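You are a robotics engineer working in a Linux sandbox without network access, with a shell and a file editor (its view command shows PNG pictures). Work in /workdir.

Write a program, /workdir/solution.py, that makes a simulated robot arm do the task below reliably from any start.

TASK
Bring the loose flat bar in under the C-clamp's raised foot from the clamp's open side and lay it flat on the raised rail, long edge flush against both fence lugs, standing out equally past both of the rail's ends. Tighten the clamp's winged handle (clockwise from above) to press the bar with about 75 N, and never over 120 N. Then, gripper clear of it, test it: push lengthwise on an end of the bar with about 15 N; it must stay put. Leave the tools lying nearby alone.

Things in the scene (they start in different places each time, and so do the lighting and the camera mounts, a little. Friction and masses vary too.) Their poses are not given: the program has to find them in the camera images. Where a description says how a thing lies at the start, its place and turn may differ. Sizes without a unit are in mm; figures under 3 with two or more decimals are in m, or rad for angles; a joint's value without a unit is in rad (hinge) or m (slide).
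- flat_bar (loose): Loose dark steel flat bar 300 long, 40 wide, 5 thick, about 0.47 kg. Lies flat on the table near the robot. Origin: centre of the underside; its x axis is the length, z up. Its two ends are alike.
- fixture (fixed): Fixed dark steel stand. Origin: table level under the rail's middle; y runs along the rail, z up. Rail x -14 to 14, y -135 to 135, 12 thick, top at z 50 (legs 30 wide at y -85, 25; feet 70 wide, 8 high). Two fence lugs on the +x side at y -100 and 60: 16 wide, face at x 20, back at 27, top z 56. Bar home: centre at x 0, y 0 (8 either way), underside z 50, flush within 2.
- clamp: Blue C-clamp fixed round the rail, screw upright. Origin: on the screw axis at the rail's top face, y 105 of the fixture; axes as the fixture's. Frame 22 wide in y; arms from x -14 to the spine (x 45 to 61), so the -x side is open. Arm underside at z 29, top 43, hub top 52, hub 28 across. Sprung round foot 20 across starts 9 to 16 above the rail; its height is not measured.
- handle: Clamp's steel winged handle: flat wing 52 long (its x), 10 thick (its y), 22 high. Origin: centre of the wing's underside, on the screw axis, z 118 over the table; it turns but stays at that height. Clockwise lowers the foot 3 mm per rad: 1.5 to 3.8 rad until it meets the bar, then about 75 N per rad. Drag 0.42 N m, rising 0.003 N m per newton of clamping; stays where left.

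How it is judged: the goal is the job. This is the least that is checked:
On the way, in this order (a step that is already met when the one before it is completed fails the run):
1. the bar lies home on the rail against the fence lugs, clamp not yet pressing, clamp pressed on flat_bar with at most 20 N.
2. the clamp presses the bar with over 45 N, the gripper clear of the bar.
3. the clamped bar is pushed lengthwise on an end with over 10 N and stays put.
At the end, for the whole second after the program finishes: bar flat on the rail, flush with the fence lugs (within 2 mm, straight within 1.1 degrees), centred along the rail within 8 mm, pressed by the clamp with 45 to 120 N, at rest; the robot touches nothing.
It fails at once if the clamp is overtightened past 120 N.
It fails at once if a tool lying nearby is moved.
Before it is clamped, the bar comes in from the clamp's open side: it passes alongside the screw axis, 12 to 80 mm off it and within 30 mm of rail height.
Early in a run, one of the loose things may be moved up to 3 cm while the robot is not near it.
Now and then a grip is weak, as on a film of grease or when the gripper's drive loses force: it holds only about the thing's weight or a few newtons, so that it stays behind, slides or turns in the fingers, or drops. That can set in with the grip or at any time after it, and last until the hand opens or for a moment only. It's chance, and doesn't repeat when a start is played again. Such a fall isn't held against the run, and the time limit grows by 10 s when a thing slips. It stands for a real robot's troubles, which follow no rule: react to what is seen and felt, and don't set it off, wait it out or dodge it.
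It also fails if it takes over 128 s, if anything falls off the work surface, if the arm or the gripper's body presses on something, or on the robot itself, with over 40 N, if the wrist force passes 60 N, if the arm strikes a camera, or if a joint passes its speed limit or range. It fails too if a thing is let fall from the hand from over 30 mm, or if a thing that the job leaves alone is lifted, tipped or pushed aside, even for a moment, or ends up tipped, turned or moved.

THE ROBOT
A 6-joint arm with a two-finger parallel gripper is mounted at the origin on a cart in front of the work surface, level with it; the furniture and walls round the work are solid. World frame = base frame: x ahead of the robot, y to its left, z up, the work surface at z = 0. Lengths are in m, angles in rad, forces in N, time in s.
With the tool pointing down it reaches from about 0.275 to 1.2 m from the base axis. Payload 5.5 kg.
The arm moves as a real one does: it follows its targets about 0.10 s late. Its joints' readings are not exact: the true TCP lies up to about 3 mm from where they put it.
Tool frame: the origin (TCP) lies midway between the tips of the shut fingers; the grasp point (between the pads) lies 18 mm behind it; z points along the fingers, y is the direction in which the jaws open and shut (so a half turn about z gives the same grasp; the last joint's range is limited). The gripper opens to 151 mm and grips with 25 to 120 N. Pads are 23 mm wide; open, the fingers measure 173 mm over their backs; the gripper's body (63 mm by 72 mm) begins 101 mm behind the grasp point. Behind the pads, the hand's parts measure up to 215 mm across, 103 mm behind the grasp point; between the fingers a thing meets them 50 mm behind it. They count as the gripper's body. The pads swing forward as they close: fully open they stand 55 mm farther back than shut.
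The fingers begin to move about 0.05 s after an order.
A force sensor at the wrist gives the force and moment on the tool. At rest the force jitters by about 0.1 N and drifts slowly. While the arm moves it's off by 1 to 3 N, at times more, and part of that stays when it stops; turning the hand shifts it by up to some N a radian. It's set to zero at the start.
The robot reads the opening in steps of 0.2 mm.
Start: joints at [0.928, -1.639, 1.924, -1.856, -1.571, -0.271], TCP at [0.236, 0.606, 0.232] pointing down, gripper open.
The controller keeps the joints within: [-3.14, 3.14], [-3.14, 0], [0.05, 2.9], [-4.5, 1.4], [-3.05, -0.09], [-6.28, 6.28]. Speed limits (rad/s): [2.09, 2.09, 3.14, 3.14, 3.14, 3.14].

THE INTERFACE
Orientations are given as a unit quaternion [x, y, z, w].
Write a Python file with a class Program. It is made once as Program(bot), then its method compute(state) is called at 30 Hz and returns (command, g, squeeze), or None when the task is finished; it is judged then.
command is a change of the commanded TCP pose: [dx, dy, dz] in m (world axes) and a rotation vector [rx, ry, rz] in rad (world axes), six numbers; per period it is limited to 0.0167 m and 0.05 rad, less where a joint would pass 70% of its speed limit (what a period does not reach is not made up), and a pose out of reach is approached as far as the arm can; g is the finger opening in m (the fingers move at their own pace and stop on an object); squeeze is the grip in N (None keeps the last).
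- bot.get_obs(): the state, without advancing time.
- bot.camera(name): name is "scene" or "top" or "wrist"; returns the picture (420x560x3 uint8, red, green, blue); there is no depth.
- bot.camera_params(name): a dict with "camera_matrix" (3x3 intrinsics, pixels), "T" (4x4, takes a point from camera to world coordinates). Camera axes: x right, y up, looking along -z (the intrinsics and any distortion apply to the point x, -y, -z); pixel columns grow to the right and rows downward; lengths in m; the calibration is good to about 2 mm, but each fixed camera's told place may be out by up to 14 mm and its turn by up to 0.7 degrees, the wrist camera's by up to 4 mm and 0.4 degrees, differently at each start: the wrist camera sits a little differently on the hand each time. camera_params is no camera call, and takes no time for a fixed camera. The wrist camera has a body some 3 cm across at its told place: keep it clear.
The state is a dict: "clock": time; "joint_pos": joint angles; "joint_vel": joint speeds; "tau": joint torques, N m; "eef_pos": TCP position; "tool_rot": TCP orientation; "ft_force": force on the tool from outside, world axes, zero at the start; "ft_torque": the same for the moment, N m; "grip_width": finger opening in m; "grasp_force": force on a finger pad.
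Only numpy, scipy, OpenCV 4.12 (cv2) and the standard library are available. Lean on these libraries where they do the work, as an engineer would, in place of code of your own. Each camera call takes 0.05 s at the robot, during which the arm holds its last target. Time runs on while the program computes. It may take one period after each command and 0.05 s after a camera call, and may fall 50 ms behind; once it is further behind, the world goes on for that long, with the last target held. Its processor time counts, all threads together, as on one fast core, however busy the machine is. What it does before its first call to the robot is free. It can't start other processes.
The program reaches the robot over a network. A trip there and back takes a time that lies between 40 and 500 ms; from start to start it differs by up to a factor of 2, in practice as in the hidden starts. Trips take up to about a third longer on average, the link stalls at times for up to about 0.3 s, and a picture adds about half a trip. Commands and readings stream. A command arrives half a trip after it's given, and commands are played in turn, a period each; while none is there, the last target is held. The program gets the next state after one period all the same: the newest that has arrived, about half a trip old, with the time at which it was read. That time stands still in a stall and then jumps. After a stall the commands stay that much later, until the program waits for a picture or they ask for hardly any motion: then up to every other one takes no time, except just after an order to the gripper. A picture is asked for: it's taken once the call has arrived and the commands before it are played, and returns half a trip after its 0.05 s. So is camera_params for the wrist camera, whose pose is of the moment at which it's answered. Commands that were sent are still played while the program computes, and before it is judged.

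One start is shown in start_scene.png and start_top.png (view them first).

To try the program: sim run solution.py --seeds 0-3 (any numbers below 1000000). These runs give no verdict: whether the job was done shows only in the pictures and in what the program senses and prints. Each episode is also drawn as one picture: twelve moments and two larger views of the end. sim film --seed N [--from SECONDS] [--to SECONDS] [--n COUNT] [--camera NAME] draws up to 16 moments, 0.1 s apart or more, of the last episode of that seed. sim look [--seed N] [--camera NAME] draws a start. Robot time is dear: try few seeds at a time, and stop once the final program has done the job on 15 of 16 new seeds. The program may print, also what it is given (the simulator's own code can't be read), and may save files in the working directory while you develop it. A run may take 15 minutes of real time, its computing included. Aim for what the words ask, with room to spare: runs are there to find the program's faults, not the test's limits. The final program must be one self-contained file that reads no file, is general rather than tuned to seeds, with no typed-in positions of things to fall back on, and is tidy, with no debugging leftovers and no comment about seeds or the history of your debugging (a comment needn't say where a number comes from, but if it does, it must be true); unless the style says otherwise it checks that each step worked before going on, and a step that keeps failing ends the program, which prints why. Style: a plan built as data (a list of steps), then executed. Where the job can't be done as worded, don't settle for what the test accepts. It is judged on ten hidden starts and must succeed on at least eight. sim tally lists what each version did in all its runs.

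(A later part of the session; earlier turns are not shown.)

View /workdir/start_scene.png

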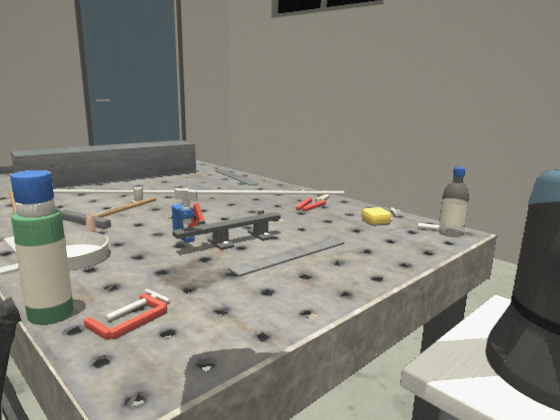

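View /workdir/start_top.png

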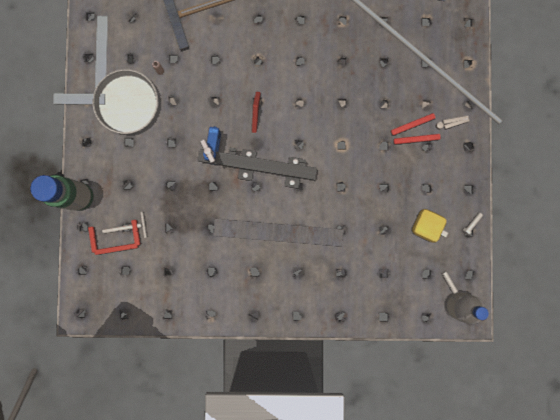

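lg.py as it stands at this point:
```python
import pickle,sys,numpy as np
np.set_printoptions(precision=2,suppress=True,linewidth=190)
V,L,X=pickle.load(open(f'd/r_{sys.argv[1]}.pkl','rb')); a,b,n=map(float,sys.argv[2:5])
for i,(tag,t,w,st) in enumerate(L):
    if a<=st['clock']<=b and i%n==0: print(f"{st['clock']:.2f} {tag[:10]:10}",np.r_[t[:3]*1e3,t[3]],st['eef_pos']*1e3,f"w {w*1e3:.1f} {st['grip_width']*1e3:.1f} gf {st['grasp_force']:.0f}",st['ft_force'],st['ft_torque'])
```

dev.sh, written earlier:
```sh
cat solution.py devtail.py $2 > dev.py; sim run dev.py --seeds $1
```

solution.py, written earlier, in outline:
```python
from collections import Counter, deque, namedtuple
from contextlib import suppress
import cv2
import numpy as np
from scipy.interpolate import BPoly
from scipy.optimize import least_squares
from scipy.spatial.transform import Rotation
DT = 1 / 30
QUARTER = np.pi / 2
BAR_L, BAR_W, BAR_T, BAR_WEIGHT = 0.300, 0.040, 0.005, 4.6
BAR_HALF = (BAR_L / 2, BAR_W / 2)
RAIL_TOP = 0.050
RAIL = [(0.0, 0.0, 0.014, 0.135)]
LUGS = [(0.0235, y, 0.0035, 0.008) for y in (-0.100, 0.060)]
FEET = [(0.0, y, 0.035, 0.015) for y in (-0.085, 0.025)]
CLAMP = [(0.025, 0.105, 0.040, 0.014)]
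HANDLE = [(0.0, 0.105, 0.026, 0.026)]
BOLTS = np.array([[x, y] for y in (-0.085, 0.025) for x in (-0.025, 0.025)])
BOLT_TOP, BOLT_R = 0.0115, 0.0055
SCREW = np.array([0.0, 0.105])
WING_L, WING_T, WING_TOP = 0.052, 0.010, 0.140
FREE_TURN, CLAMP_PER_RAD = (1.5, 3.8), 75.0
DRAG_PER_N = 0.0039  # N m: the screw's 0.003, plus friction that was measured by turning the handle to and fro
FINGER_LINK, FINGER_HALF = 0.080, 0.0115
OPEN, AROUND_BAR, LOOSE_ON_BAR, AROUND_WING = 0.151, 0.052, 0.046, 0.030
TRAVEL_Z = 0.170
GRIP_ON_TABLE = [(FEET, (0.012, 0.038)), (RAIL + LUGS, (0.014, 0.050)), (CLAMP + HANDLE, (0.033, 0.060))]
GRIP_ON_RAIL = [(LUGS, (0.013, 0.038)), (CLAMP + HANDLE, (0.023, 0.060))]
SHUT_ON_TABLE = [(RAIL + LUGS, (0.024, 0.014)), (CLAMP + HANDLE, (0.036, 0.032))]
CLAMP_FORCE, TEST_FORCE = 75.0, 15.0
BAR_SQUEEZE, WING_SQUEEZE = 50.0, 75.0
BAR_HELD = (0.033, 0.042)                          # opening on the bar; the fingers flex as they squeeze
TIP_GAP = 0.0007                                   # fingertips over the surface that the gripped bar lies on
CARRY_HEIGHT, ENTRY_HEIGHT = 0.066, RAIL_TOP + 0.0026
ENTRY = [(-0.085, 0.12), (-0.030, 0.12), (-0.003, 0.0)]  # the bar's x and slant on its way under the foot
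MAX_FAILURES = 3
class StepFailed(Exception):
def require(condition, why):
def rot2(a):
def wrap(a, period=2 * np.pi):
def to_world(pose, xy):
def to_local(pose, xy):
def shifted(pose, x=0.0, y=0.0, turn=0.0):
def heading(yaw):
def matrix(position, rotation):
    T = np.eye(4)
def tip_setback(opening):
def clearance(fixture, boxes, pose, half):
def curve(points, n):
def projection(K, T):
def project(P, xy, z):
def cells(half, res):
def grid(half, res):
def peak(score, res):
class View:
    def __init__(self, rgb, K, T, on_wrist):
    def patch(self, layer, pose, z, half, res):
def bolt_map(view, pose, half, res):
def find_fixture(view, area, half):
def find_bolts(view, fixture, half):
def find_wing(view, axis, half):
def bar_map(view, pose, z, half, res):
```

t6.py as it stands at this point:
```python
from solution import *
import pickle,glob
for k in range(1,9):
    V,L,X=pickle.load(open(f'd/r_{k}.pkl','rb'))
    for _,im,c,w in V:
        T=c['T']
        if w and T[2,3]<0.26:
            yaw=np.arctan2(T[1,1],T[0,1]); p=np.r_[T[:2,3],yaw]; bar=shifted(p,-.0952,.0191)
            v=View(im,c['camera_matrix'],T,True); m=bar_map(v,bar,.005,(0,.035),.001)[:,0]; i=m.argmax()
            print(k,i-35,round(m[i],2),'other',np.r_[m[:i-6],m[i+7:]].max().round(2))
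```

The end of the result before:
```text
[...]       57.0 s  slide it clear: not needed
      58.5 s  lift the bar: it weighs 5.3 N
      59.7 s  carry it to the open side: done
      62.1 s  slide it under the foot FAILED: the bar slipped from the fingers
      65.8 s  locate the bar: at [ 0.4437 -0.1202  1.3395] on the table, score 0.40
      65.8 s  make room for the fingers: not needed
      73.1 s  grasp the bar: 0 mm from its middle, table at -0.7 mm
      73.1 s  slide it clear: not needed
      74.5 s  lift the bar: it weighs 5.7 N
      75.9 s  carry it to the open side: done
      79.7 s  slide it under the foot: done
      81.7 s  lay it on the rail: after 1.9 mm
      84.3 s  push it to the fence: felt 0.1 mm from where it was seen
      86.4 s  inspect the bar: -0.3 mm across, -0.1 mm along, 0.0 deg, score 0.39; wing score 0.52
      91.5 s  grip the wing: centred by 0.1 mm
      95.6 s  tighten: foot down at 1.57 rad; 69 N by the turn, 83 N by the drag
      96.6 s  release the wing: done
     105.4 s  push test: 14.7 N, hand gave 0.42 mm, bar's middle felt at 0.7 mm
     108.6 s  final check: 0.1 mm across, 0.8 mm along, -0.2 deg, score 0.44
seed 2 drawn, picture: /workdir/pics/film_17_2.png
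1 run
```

```bash
cd /workdir; python3 lg.py 9 60.6 62.6 3 | cut -c1-150;  python3 lg.py 9 35 46 9 | cut -c1-150
cat > e.py <<'E'

_pob=Program.place_on_bar
def pob(s,bar,levels,margin=0.002):
    if levels is GRIP_ON_TABLE: return -0.025
    return _pob(s,bar,levels,margin)
Program.place_on_bar=pob
_Q=Program
class Program(_Q):
    n=0; off=0
    def compute(s,st):
        c=super().compute(st)
        if c is None: return c
        if s.last=='carry it to the open side' and not s.off: s.off=1; s.grip_at+=0.015
        if s.last=='tighten' and s.n==0 and len(s.drag)>80 and s.drag[-1][1]>s.drag[20][1]+0.06: s.n=1; print('loosening')
        if s.n==1:
            if s.hand.opening>0.02: s.n=2
            else: return c[0],0.018,25
        return c
E
bash dev.sh 5 e.py
```

```text
60.60 slide it u [ 460.42 -116.75   50.58    1.48] [ 448.26 -113.98   50.19] w 30.0 36.5 gf 52 [ 0.4   0.15 -5.34] [-0.02  0.06  0.01]
60.70 slide it u [ 462.78 -117.24   50.58    1.48] [ 450.71 -114.49   50.17] w 30.0 36.5 gf 52 [-0.15  0.17 -5.12] [-0.03  0.04 -0.  ]
60.80 slide it u [ 465.64 -117.84   50.58    1.48] [ 453.48 -115.08   50.19] w 30.0 36.5 gf 52 [ 0.21 -0.31 -5.2 ] [-0.02  0.04  0.  ]
60.90 slide it u [ 468.44 -118.43   50.58    1.48] [ 456.28 -115.67   50.19] w 30.0 36.5 gf 52 [-0.09  0.47 -4.99] [-0.03  0.04  0.  ]
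60.99 slide it u [ 470.84 -118.94   50.58    1.48] [ 458.8  -116.2    50.18] w 30.0 36.5 gf 52 [-0.52  0.26 -5.31] [-0.04  0.01 -0.01]
61.10 slide it u [ 473.7  -119.54   50.58    1.48] [ 461.54 -116.78   50.18] w 30.0 36.5 gf 52 [-0.16 -0.21 -5.13] [-0.02  0.06 -0.01]
61.18 slide it u [ 475.98 -120.02   50.58    1.48] [ 463.83 -117.24   50.17] w 30.0 36.5 gf 52 [ 0.06 -0.06 -5.19] [-0.04  0.03 -0.  ]
61.27 slide it u [ 478.57 -120.56   50.58    1.48] [ 466.42 -117.8    50.18] w 30.0 36.5 gf 52 [ 0.59  0.49 -5.64] [-0.01 -0.02  0.01]
61.40 slide it u [ 481.51 -121.18   50.58    1.48] [ 469.55 -118.45   50.18] w 30.0 36.5 gf 52 [-1.15  0.14 -5.63] [-0.02  0.05  0.  ]
61.49 slide it u [ 484.27 -121.76   50.58    1.48] [ 472.11 -119.01   50.17] w 30.0 36.5 gf 52 [ 0.57 -0.52 -5.63] [-0.04 -0.02  0.01]
61.58 slide it u [ 486.6  -122.25   50.58    1.48] [ 474.44 -119.5    50.2 ] w 30.0 36.5 gf 52 [ 0.06  0.03 -5.35] [-0.03  0.04 -0.01]
61.70 slide it u [ 489.54 -122.87   50.58    1.48] [ 477.42 -120.12   50.19] w 30.0 36.5 gf 52 [-0.19  0.25 -5.4 ] [-0.04  0.04 -0.01]
61.78 slide it u [ 490.26 -123.02   50.58    1.48] [ 479.67 -120.59   50.17] w 30.0 36.5 gf 52 [-0.62  0.47 -5.63] [-0.04  0.04 -0.  ]
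61.90 slide it u [ 490.26 -123.02   50.58    1.48] [ 482.97 -121.29   50.18] w 30.0 36.5 gf 52 [ 0.28  0.88 -4.92] [-0.03 -0.01  0.01]
61.99 slide it u [ 490.26 -123.02   50.58    1.48] [ 485.23 -121.77   50.18] w 30.0 36.5 gf 52 [-0.28  0.07 -5.7 ] [-0.03  0.05  0.01]
62.10 slide it u [ 490.26 -123.02   50.58    1.48] [ 488.48 -122.48   50.36] w 30.0 33.6 gf 0 [-11.37   1.86   0.32] [0.19 2.75 0.03]
62.20 locate the [ 490.26 -123.02   50.58    1.48] [ 490.07 -123.01   50.61] w 46.0 30.1 gf 0 [ 0.18  0.35 -0.14] [-0.   -0.02 -0.01]
62.30 locate the [ 490.26 -123.02   50.58    1.48] [ 490.26 -123.02   50.58] w 46.0 30.1 gf 0 [-0.16  0.36 -0.31] [-0.02  0.02  0.01]
62.38 locate the [ 490.26 -123.02   50.58    1.48] [ 490.27 -123.02   50.58] w 46.0 30.1 gf 0 [ 0.19  0.36 -0.01] [-0.01 -0.    0.01]
62.50 locate the [ 490.26 -123.02   50.58    1.48] [ 490.27 -123.02   50.59] w 46.0 30.7 gf 0 [-0.01  0.38 -0.05] [-0.03  0.03 -0.01]
62.60 locate the [ 490.26 -123.02   51.38    1.48] [ 490.27 -123.01   50.58] w 46.0 45.0 gf 0 [0.05 0.5  0.14] [-0.01  0.03  0.02]
35.00 make room  [ 456.73 -119.31   25.99   -0.09] [ 456.7  -119.29   28.98] w 0.0 -0.0 gf 0 [-1.28 -0.32  0.08] [-0.01  0.01 -0.02]
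35.30 make room  [ 456.73 -119.31   24.72   -0.09] [ 456.79 -119.34   27.72] w 0.0 0.0 gf 0 [-0.9  -0.47  0.12] [-0.02  0.02 -0.  ]
35.60 make room  [ 456.73 -119.31   22.57   -0.09] [ 456.73 -119.3    25.57] w 0.0 -0.0 gf 0 [-0.73 -0.67  0.25] [ 0.    0.02 -0.01]
35.90 make room  [ 456.73 -119.31   19.93   -0.09] [ 456.71 -119.29   22.93] w 0.0 0.0 gf 0 [-0.52 -0.32 -0.04] [0.   0.03 0.01]
36.19 make room  [ 456.73 -119.31   18.31   -0.09] [ 456.76 -119.33   21.31] w 0.0 0.0 gf 0 [-0.65 -0.15  0.34] [-0.01  0.02 -0.01]
36.50 make room  [ 456.73 -119.31   16.59   -0.09] [ 456.73 -119.31   19.42] w 0.0 0.0 gf 0 [-0.86 -0.47  0.12] [-0.01  0.   -0.02]
36.79 make room  [ 456.73 -119.31   16.46   -0.09] [ 456.71 -119.29   16.99] w 0.0 0.0 gf 0 [-0.46 -0.15 -0.01] [-0.01  0.02 -0.01]
37.10 make room  [ 456.73 -119.31   15.9    -0.09] [ 456.73 -119.31   16.6 ] w 0.0 0.0 gf 0 [-0.69 -0.58  0.24] [-0.01  0.01 -0.01]
37.40 make room  [ 456.73 -119.31   15.24   -0.09] [ 456.72 -119.3    15.94] w 0.0 0.0 gf 0 [-0.71 -0.11  0.09] [-0.01  0.01 -0.  ]
37.69 make room  [ 456.73 -119.31   14.96   -0.09] [ 456.75 -119.31   15.66] w 0.0 0.0 gf 0 [-0.88 -0.48  0.21] [-0.02  0.01  0.01]
38.00 make room  [ 456.73 -119.31   14.47   -0.09] [ 456.72 -119.3    15.17] w 0.0 0.0 gf 0 [-0.67 -0.37  0.29] [-0.01  0.02 -0.01]
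38.28 make room  [ 456.73 -119.31   13.9    -0.09] [ 456.73 -119.3    14.6 ] w 0.0 0.0 gf 0 [-0.9  -0.71  0.06] [-0.01  0.01 -0.01]
38.60 make room  [ 456.73 -119.31   13.49   -0.09] [ 456.74 -119.31   14.19] w 0.0 -0.0 gf 0 [-0.6  -0.11  0.25] [-0.01  0.01 -0.02]
38.90 make room  [ 456.73 -119.31   13.04   -0.09] [ 456.73 -119.31   13.74] w 0.0 0.0 gf 0 [-0.77 -0.26  0.21] [-0.02  0.02  0.  ]
39.20 make room  [ 456.73 -119.31   12.48   -0.09] [ 456.73 -119.3    13.18] w 0.0 0.0 gf 0 [-0.72 -0.3   0.17] [-0.01  0.01 -0.01]
39.50 make room  [ 456.73 -119.31   12.04   -0.09] [ 456.73 -119.31   12.74] w 0.0 0.0 gf 0 [-0.79 -0.51  0.12] [0.   0.02 0.01]
39.80 make room  [ 456.73 -119.31   11.62   -0.09] [ 456.73 -119.32   12.32] w 0.0 0.0 gf 0 [-0.77 -0.53  0.18] [-0.01  0.02 -0.01]
40.09 make room  [ 456.73 -119.31   11.07   -0.09] [ 456.72 -119.3    11.77] w 0.0 0.0 gf 0 [-0.84 -0.46 -0.1 ] [-0. -0. -0.]
40.38 make room  [ 456.73 -119.31   10.63   -0.09] [ 456.73 -119.31   11.33] w 0.0 0.0 gf 0 [-0.66 -0.42 -0.02] [-0.01  0.03 -0.01]
40.70 make room  [ 456.73 -119.31   10.17   -0.09] [ 456.74 -119.31   10.87] w 0.0 -0.0 gf 0 [-0.83 -0.35  0.09] [-0.01  0.03 -0.02]
40.98 make room  [ 456.73 -119.31    9.67   -0.09] [ 456.73 -119.3    10.37] w 0.0 -0.0 gf 0 [-0.69 -0.35  0.06] [ 0.    0.02 -0.  ]
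41.30 make room  [ 456.73 -119.31    9.17   -0.09] [ 456.74 -119.32    9.87] w 0.0 -0.0 gf 0 [-0.76 -0.49  0.43] [-0.02  0.02 -0.01]
41.60 make room  [ 455.42 -119.04    8.86   -0.09] [ 456.88 -119.4     9.56] w 0.0 -0.0 gf 2 [-1.85  0.69  4.91] [ 0.4   0.42 -0.01]
41.90 make room  [ 449.55 -117.8     8.68   -0.09] [ 457.07 -119.51    9.38] w 0.0 0.0 gf 5 [-3.5   1.92 10.49] [0.89 0.97 0.01]
42.20 make room  [ 445.64 -116.98    8.34   -0.09] [ 452.47 -118.64    9.04] w 0.0 0.0 gf 1 [-0.53 -1.16  2.65] [-0.24  0.15 -0.02]
42.48 make room  [ 445.64 -116.98    7.98   -0.09] [ 446.8  -117.23    8.68] w 0.0 0.0 gf 0 [-1.1  -0.78 -0.25] [-0.02  0.04 -0.01]
42.79 make room  [ 445.64 -116.98    7.37   -0.09] [ 445.64 -116.98    8.07] w 0.0 0.0 gf 0 [-0.61 -0.51  0.21] [ 0.    0.01 -0.01]
43.10 make room  [ 445.64 -116.98    6.9    -0.09] [ 445.65 -116.98    7.6 ] w 0.0 0.0 gf 0 [-0.78 -0.52  0.41] [-0.02  0.02 -0.01]
43.40 make room  [ 445.64 -116.98    6.47   -0.09] [ 445.65 -116.98    7.17] w 0.0 0.0 gf 0 [-0.6  -0.54  0.14] [-0.03  0.   -0.02]
43.70 make room  [ 445.64 -116.98    5.96   -0.09] [ 445.63 -116.97    6.66] w 0.0 0.0 gf 0 [-0.7  -0.49  0.27] [-0.01  0.02 -0.01]
44.00 make room  [ 445.64 -116.98    5.7    -0.09] [ 445.64 -116.97    6.17] w 0.0 0.0 gf 0 [-0.56 -0.75  0.09] [-0.01  0.03  0.  ]
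44.30 make room  [ 445.64 -116.98    5.18   -0.09] [ 445.63 -116.97    5.88] w 0.0 -0.0 gf 0 [-0.6  -0.41  0.14] [-0.02  0.01 -0.  ]
44.60 make room  [ 445.64 -116.98    4.64   -0.09] [ 445.63 -116.97    5.34] w 0.0 0.0 gf 0 [-0.6  -0.35  0.07] [-0.01  0.02  0.01]
44.89 make room  [ 445.64 -116.98    4.17   -0.09] [ 445.65 -116.98    4.87] w 0.0 -0.0 gf 0 [-0.94 -0.36  0.31] [-0.02  0.01 -0.  ]
45.20 make room  [ 445.64 -116.98    3.74   -0.09] [ 445.65 -116.98    4.44] w 0.0 0.0 gf 0 [-1.12 -0.34  0.74] [-0.01  0.06 -0.01]
45.50 make room  [ 440.42 -115.88    3.61   -0.09] [ 446.01 -117.26    4.31] w 0.0 0.0 gf 5 [-3.46  1.11 10.6 ] [0.62 1.02 0.01]
45.80 make room  [ 434.55 -114.65    3.58   -0.09] [ 443.66 -116.92    4.28] w 0.0 0.0 gf 3 [ 0.69 -0.69  6.72] [-0.19 -0.86 -0.01]
seed 5: ran (79.56 s, 0.82 s of it while the program computed)
  peaks (forces smoothed over 0.04 s; joint_speed as a share of its limit): {'wrist_N': 21.95, 'joint_speed': 0.52}
  printed:
    d/r_10.pkl
       0.1 s  survey: fixture near [ 0.649 -0.014 -0.105], bar near [ 0.516 -0.113  1.257]
       9.4 s  measure the fixture: at [ 0.6487 -0.0166 -0.1103], from [5, 4, 3] marks within 0.20 pixels
      11.7 s  locate the bar: at [ 0.4853 -0.1211  1.2523] on the table, score 0.38
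      11.7 s  make room for the fingers: not needed
      20.3 s  grasp the bar: -25 mm from its middle, table at -0.6 mm
      20.3 s  slide it clear: not needed
      21.8 s  lift the bar: it weighs 4.9 N
      23.9 s  carry it to the open side: done
      27.5 s  slide it under the foot: done
      29.1 s  lay it on the rail: after 1.7 mm
      31.6 s  push it to the fence: felt -0.0 mm from where it was seen
      33.6 s  inspect the bar FAILED: the bar is not home: -0.1 mm across, 12.1 mm along, 0.2 deg, score 0.37
      36.0 s  locate the bar: at [ 0.6501 -0.0024  1.4605] on the rail, score 0.45
      36.0 s  make room for the fingers: not needed
      40.3 s  grasp the bar: 0 mm from its middle, table at -0.6 mm
      40.3 s  slide it clear: not needed
      41.0 s  lift the bar: it weighs 4.7 N
      41.0 s  carry it to the open side: already on the rail
      42.0 s  slide it under the foot: done
      43.7 s  lay it on the rail: after 1.9 mm
      46.1 s  push it to the fence: felt -0.0 mm from where it was seen
      48.2 s  inspect the bar: -0.1 mm across, 1.3 mm along, 0.0 deg, score 0.38; wing score 0.45
      54.1 s  grip the wing: centred by 1.0 mm
    loosening
      57.9 s  tighten FAILED: the grip on the wing gave way
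      62.8 s  grip the wing: centred by 1.0 mm
      65.6 s  tighten: foot down at 2.87 rad; 72 N by the turn, 79 N by the drag
      66.5 s  release the wing: done
      75.0 s  push test: 14.6 N, hand gave 0.40 mm, bar's middle felt at 2.0 mm
      78.1 s  final check: 0.2 mm across, 0.4 mm along, 0.0 deg, score 0.40
seed 5 drawn, picture: /workdir/pics/film_18_5.png
1 run
```

```bash
cd /workdir; cat > pl.py <<'E'
import pickle,sys,cv2,numpy as np
from solution import clamp_onset
out=[]
for k in sys.argv[1:]:
    V,L,X=pickle.load(open(f'd/r_{k}.pkl','rb')); d=np.array(X['drag']); im=np.full((260,520,3),255,np.uint8)
    for y in (.4,.5,.6,.7): cv2.line(im,(0,int((.85-y)*450)),(520,int((.85-y)*450)),(220,220,220))
    if len(d)>10:
        for x,y in d: cv2.circle(im,(int(x*100),int((.85-y)*450)),1,(200,0,0),-1)
        o,r=clamp_onset(*d.T); cv2.line(im,(int(o*100),0),(int(o*100),260),(0,0,255))
        cv2.putText(im,f'{k} onset {o:.2f} rise {r:.3f} end {d[-1,0]:.2f}',(5,15),0,.5,(0,0,0))
    out.append(im)
while len(out)%3: out.append(out[0]*0)
cv2.imwrite('m.png',np.vstack([np.hstack(out[i:i+3]) for i in range(0,len(out),3)]))
E
python3 pl.py 3 4 5 6 8 9 10; python3 lg.py 10 56.6 58.8 2 | cut -c1-150;python3 lg.py 10 62 64 3 | cut -c1-150
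```

View /workdir/m.png

```text
56.62 tighten    [660.12  88.23 122.39   1.15] [660.11  88.23 122.37] w 0.0 4.9 gf 74 [-3.76  0.23  2.1 ] [-0.38  1.1   0.45]
56.70 tighten    [660.1   88.23 122.39   1.1 ] [660.08  88.22 122.37] w 0.0 4.9 gf 74 [-3.13 -0.66  2.38] [-0.32  1.1   0.45]
56.76 tighten    [660.08  88.23 122.39   1.05] [660.06  88.21 122.36] w 0.0 4.9 gf 74 [-2.97  0.01  2.99] [-0.3   1.09  0.43]
56.83 tighten    [660.06  88.22 122.39   1.01] [660.05  88.21 122.38] w 0.0 4.9 gf 74 [-2.79 -0.8   3.14] [-0.25  1.12  0.45]
56.90 tighten    [660.04  88.22 122.39   0.96] [660.02  88.22 122.36] w 0.0 4.9 gf 74 [-2.68 -0.44  3.55] [-0.22  1.12  0.44]
56.97 tighten    [660.02  88.23 122.39   0.91] [660.01  88.22 122.37] w 0.0 4.9 gf 74 [-2.41  0.08  2.16] [-0.21  1.11  0.43]
57.03 tighten    [660.    88.23 122.39   0.87] [659.98  88.22 122.37] w 0.0 4.9 gf 74 [-2.92  0.06  1.1 ] [-0.17  1.1   0.42]
57.10 tighten    [659.98  88.24 122.39   0.82] [659.96  88.24 122.38] w 0.0 4.9 gf 74 [-2.36  0.18  1.38] [-0.13  1.1   0.43]
57.17 tighten    [659.96  88.24 122.39   0.77] [659.94  88.23 122.36] w 0.0 4.9 gf 74 [-2.46 -0.29  2.41] [-0.1   1.09  0.45]
57.23 tighten    [659.94  88.24 122.39   0.73] [659.93  88.24 122.38] w 0.0 4.9 gf 74 [-3.15 -0.38  2.8 ] [-0.08  1.1   0.42]
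57.29 tighten    [659.92  88.25 122.39   0.68] [659.91  88.25 122.38] w 0.0 4.9 gf 74 [-2.28 -0.04  2.18] [-0.02  1.1   0.44]
57.36 tighten    [659.9   88.26 122.39   0.63] [659.88  88.26 122.37] w 0.0 4.9 gf 74 [-3.15  0.32  1.86] [0.   1.09 0.42]
57.43 tighten    [659.88  88.27 122.39   0.59] [659.87  88.27 122.38] w 0.0 4.9 gf 74 [-2.65  0.23  1.95] [0.02 1.07 0.45]
57.50 tighten    [659.86  88.28 122.39   0.54] [659.84  88.27 122.37] w 0.0 4.9 gf 74 [-2.08  0.53  2.73] [0.08 1.05 0.44]
57.57 tighten    [659.84  88.29 122.39   0.49] [659.83  88.28 122.38] w 0.0 4.9 gf 74 [-2.59 -0.26  2.36] [0.1  1.02 0.42]
57.63 tighten    [659.83  88.3  122.39   0.45] [659.81  88.3  122.37] w 0.0 4.9 gf 74 [-2.67  0.6   1.97] [0.15 1.   0.43]
57.70 tighten    [659.81  88.31 122.39   0.4 ] [659.8   88.31 122.39] w 0.0 4.9 gf 74 [-2.37  0.4   2.17] [0.17 0.95 0.43]
57.77 tighten    [659.8   88.33 122.39   0.35] [659.78  88.33 122.38] w 0.0 4.9 gf 74 [-2.38  1.1   2.8 ] [0.23 0.92 0.45]
57.83 tighten    [659.78  88.34 122.39   0.31] [659.76  88.36 122.36] w 0.0 4.9 gf 74 [-1.83  0.85  1.78] [0.24 0.89 0.46]
57.90 grip the w [659.77  88.35 122.39   0.28] [659.61  88.43 122.11] w 30.0 8.7 gf 20 [ 10.71   1.96 -21.03] [ 0.58 -3.74  0.28]
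57.96 grip the w [659.77  88.35 122.39   0.28] [659.65  88.34 122.07] w 30.0 17.1 gf 0 [-0.07 -1.03 -0.58] [-0.03 -0.03 -0.03]
58.03 grip the w [659.77  88.35 122.39   0.28] [659.83  88.29 122.33] w 30.0 18.0 gf 0 [ 1.27 -0.48  0.6 ] [-0.04 -0.02 -0.01]
58.10 grip the w [659.77  88.35 122.39   0.28] [659.83  88.29 122.37] w 30.0 18.0 gf 0 [ 0.78 -0.35  0.98] [-0.04 -0.02 -0.  ]
58.17 grip the w [659.77  88.35 122.39   0.28] [659.82  88.31 122.38] w 30.0 18.0 gf 0 [ 0.37 -0.32  0.46] [-0.01 -0.05  0.  ]
58.23 grip the w [659.77  88.35 122.39   0.28] [659.8   88.32 122.38] w 30.0 18.0 gf 0 [-0.28 -0.4   0.57] [-0.03 -0.03  0.  ]
58.29 grip the w [659.77  88.35 122.39   0.28] [659.79  88.34 122.39] w 30.0 18.0 gf 0 [ 0.49 -0.32  0.21] [-0.02 -0.04 -0.01]
58.37 grip the w [659.77  88.35 122.39   0.28] [659.77  88.35 122.38] w 30.0 21.7 gf 0 [ 1.02  0.15 -0.3 ] [-0.03 -0.02 -0.04]
58.43 grip the w [659.78  88.35 122.38   0.29] [659.77  88.36 122.38] w 30.0 29.7 gf 0 [ 0.66 -0.16 -0.04] [-0.02 -0.04 -0.03]
58.50 grip the w [659.81  88.31 122.31   0.31] [659.77  88.35 122.38] w 30.0 30.1 gf 0 [ 1.04 -0.01 -0.13] [-0.02 -0.04 -0.02]
58.57 grip the w [659.86  88.23 122.19   0.35] [659.79  88.35 122.4 ] w 30.0 30.1 gf 0 [ 0.94 -0.28 -0.06] [-0.01 -0.04 -0.02]
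58.63 grip the w [659.93  88.14 122.04   0.4 ] [659.77  88.34 122.38] w 30.0 30.1 gf 0 [ 0.82 -0.27 -0.14] [-0.03 -0.04 -0.03]
58.70 grip the w [660.01  88.04 121.87   0.46] [659.77  88.35 122.39] w 30.0 30.1 gf 0 [ 0.85 -0.23  0.09] [-0.03 -0.05 -0.  ]
58.77 grip the w [660.09  87.93 121.7    0.52] [659.78  88.35 122.38] w 30.0 30.1 gf 0 [ 0.81 -0.44 -0.03] [-0.02 -0.06 -0.  ]
62.02 grip the w [659.79  88.45 121.95   0.64] [659.83  88.45 121.98] w 1.9 6.2 gf 56 [-6.37  1.47 10.  ] [ 0.73  2.65 -0.42]
62.12 grip the w [659.78  88.47 122.05   0.64] [659.82  88.47 122.08] w 1.1 5.6 gf 63 [-6.04  1.19  9.71] [ 0.58  2.59 -0.41]
62.23 grip the w [659.77  88.48 122.15   0.64] [659.81  88.48 122.18] w 0.3 5.0 gf 70 [-6.1   1.27  9.63] [ 0.44  2.45 -0.42]
62.34 grip the w [659.76  88.49 122.22   0.64] [659.79  88.5  122.23] w 0.0 4.9 gf 74 [-4.54  0.99  7.77] [ 0.39  2.01 -0.41]
62.42 grip the w [659.75  88.5  122.26   0.64] [659.78  88.51 122.25] w 0.0 4.9 gf 74 [-3.98  1.    6.52] [ 0.34  1.68 -0.4 ]
62.52 grip the w [659.75  88.51 122.29   0.64] [659.77  88.51 122.27] w 0.0 4.9 gf 74 [-3.03  0.74  4.91] [ 0.29  1.26 -0.43]
62.63 grip the w [659.74  88.52 122.3    0.64] [659.74  88.52 122.3 ] w 0.0 4.9 gf 74 [-1.83  0.54  3.04] [ 0.2   0.81 -0.42]
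62.73 grip the w [659.73  88.52 122.31   0.64] [659.74  88.51 122.31] w 0.0 4.9 gf 74 [-1.13  0.46  1.98] [ 0.18  0.58 -0.42]
62.83 tighten    [659.73  88.52 122.32   0.62] [659.73  88.52 122.32] w 0.0 4.9 gf 74 [-0.64  0.26  1.4 ] [ 0.14  0.44 -0.44]
62.93 tighten    [659.73  88.52 122.32   0.57] [659.73  88.53 122.32] w 0.0 4.9 gf 74 [-0.38  0.18  1.11] [ 0.1   0.32 -0.43]
63.03 tighten    [659.72  88.53 122.32   0.5 ] [659.72  88.53 122.32] w 0.0 4.9 gf 74 [-0.13  0.16  0.9 ] [ 0.09  0.23 -0.43]
63.12 tighten    [659.72  88.53 122.33   0.43] [659.72  88.54 122.33] w 0.0 4.9 gf 73 [0.24 0.24 0.63] [ 0.09  0.17 -0.23]
63.22 tighten    [659.72  88.53 122.33   0.36] [659.71  88.54 122.33] w 0.0 4.9 gf 74 [0.15 0.21 0.69] [-0.01  0.14  0.42]
63.33 tighten    [659.71  88.54 122.33   0.29] [659.7   88.55 122.33] w 0.0 4.9 gf 74 [ 0.26 -0.48  0.47] [0.04 0.19 0.43]
63.43 tighten    [659.7   88.55 122.33   0.22] [659.7   88.57 122.33] w 0.0 4.9 gf 74 [-0.23 -0.3   0.63] [0.1  0.22 0.43]
63.52 tighten    [659.7   88.57 122.33   0.15] [659.69  88.59 122.32] w 0.0 4.9 gf 74 [0.89 1.06 0.67] [0.17 0.22 0.43]
63.63 tighten    [659.69  88.59 122.33   0.08] [659.68  88.62 122.32] w 0.0 4.9 gf 74 [ 0.22 -0.53  0.42] [0.21 0.21 0.41]
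63.73 tighten    [659.68  88.61 122.33   0.01] [659.67  88.64 122.33] w 0.0 4.9 gf 74 [-0.12  0.19  0.36] [0.27 0.18 0.42]
63.83 tighten    [659.67  88.64 122.33  -0.06] [659.67  88.65 122.33] w 0.0 4.9 gf 74 [0.18 1.55 0.74] [0.3  0.18 0.42]
63.93 tighten    [659.66  88.67 122.33  -0.13] [659.66  88.68 122.32] w 0.0 4.9 gf 74 [0.53 0.74 0.25] [0.32 0.12 0.4 ]
```

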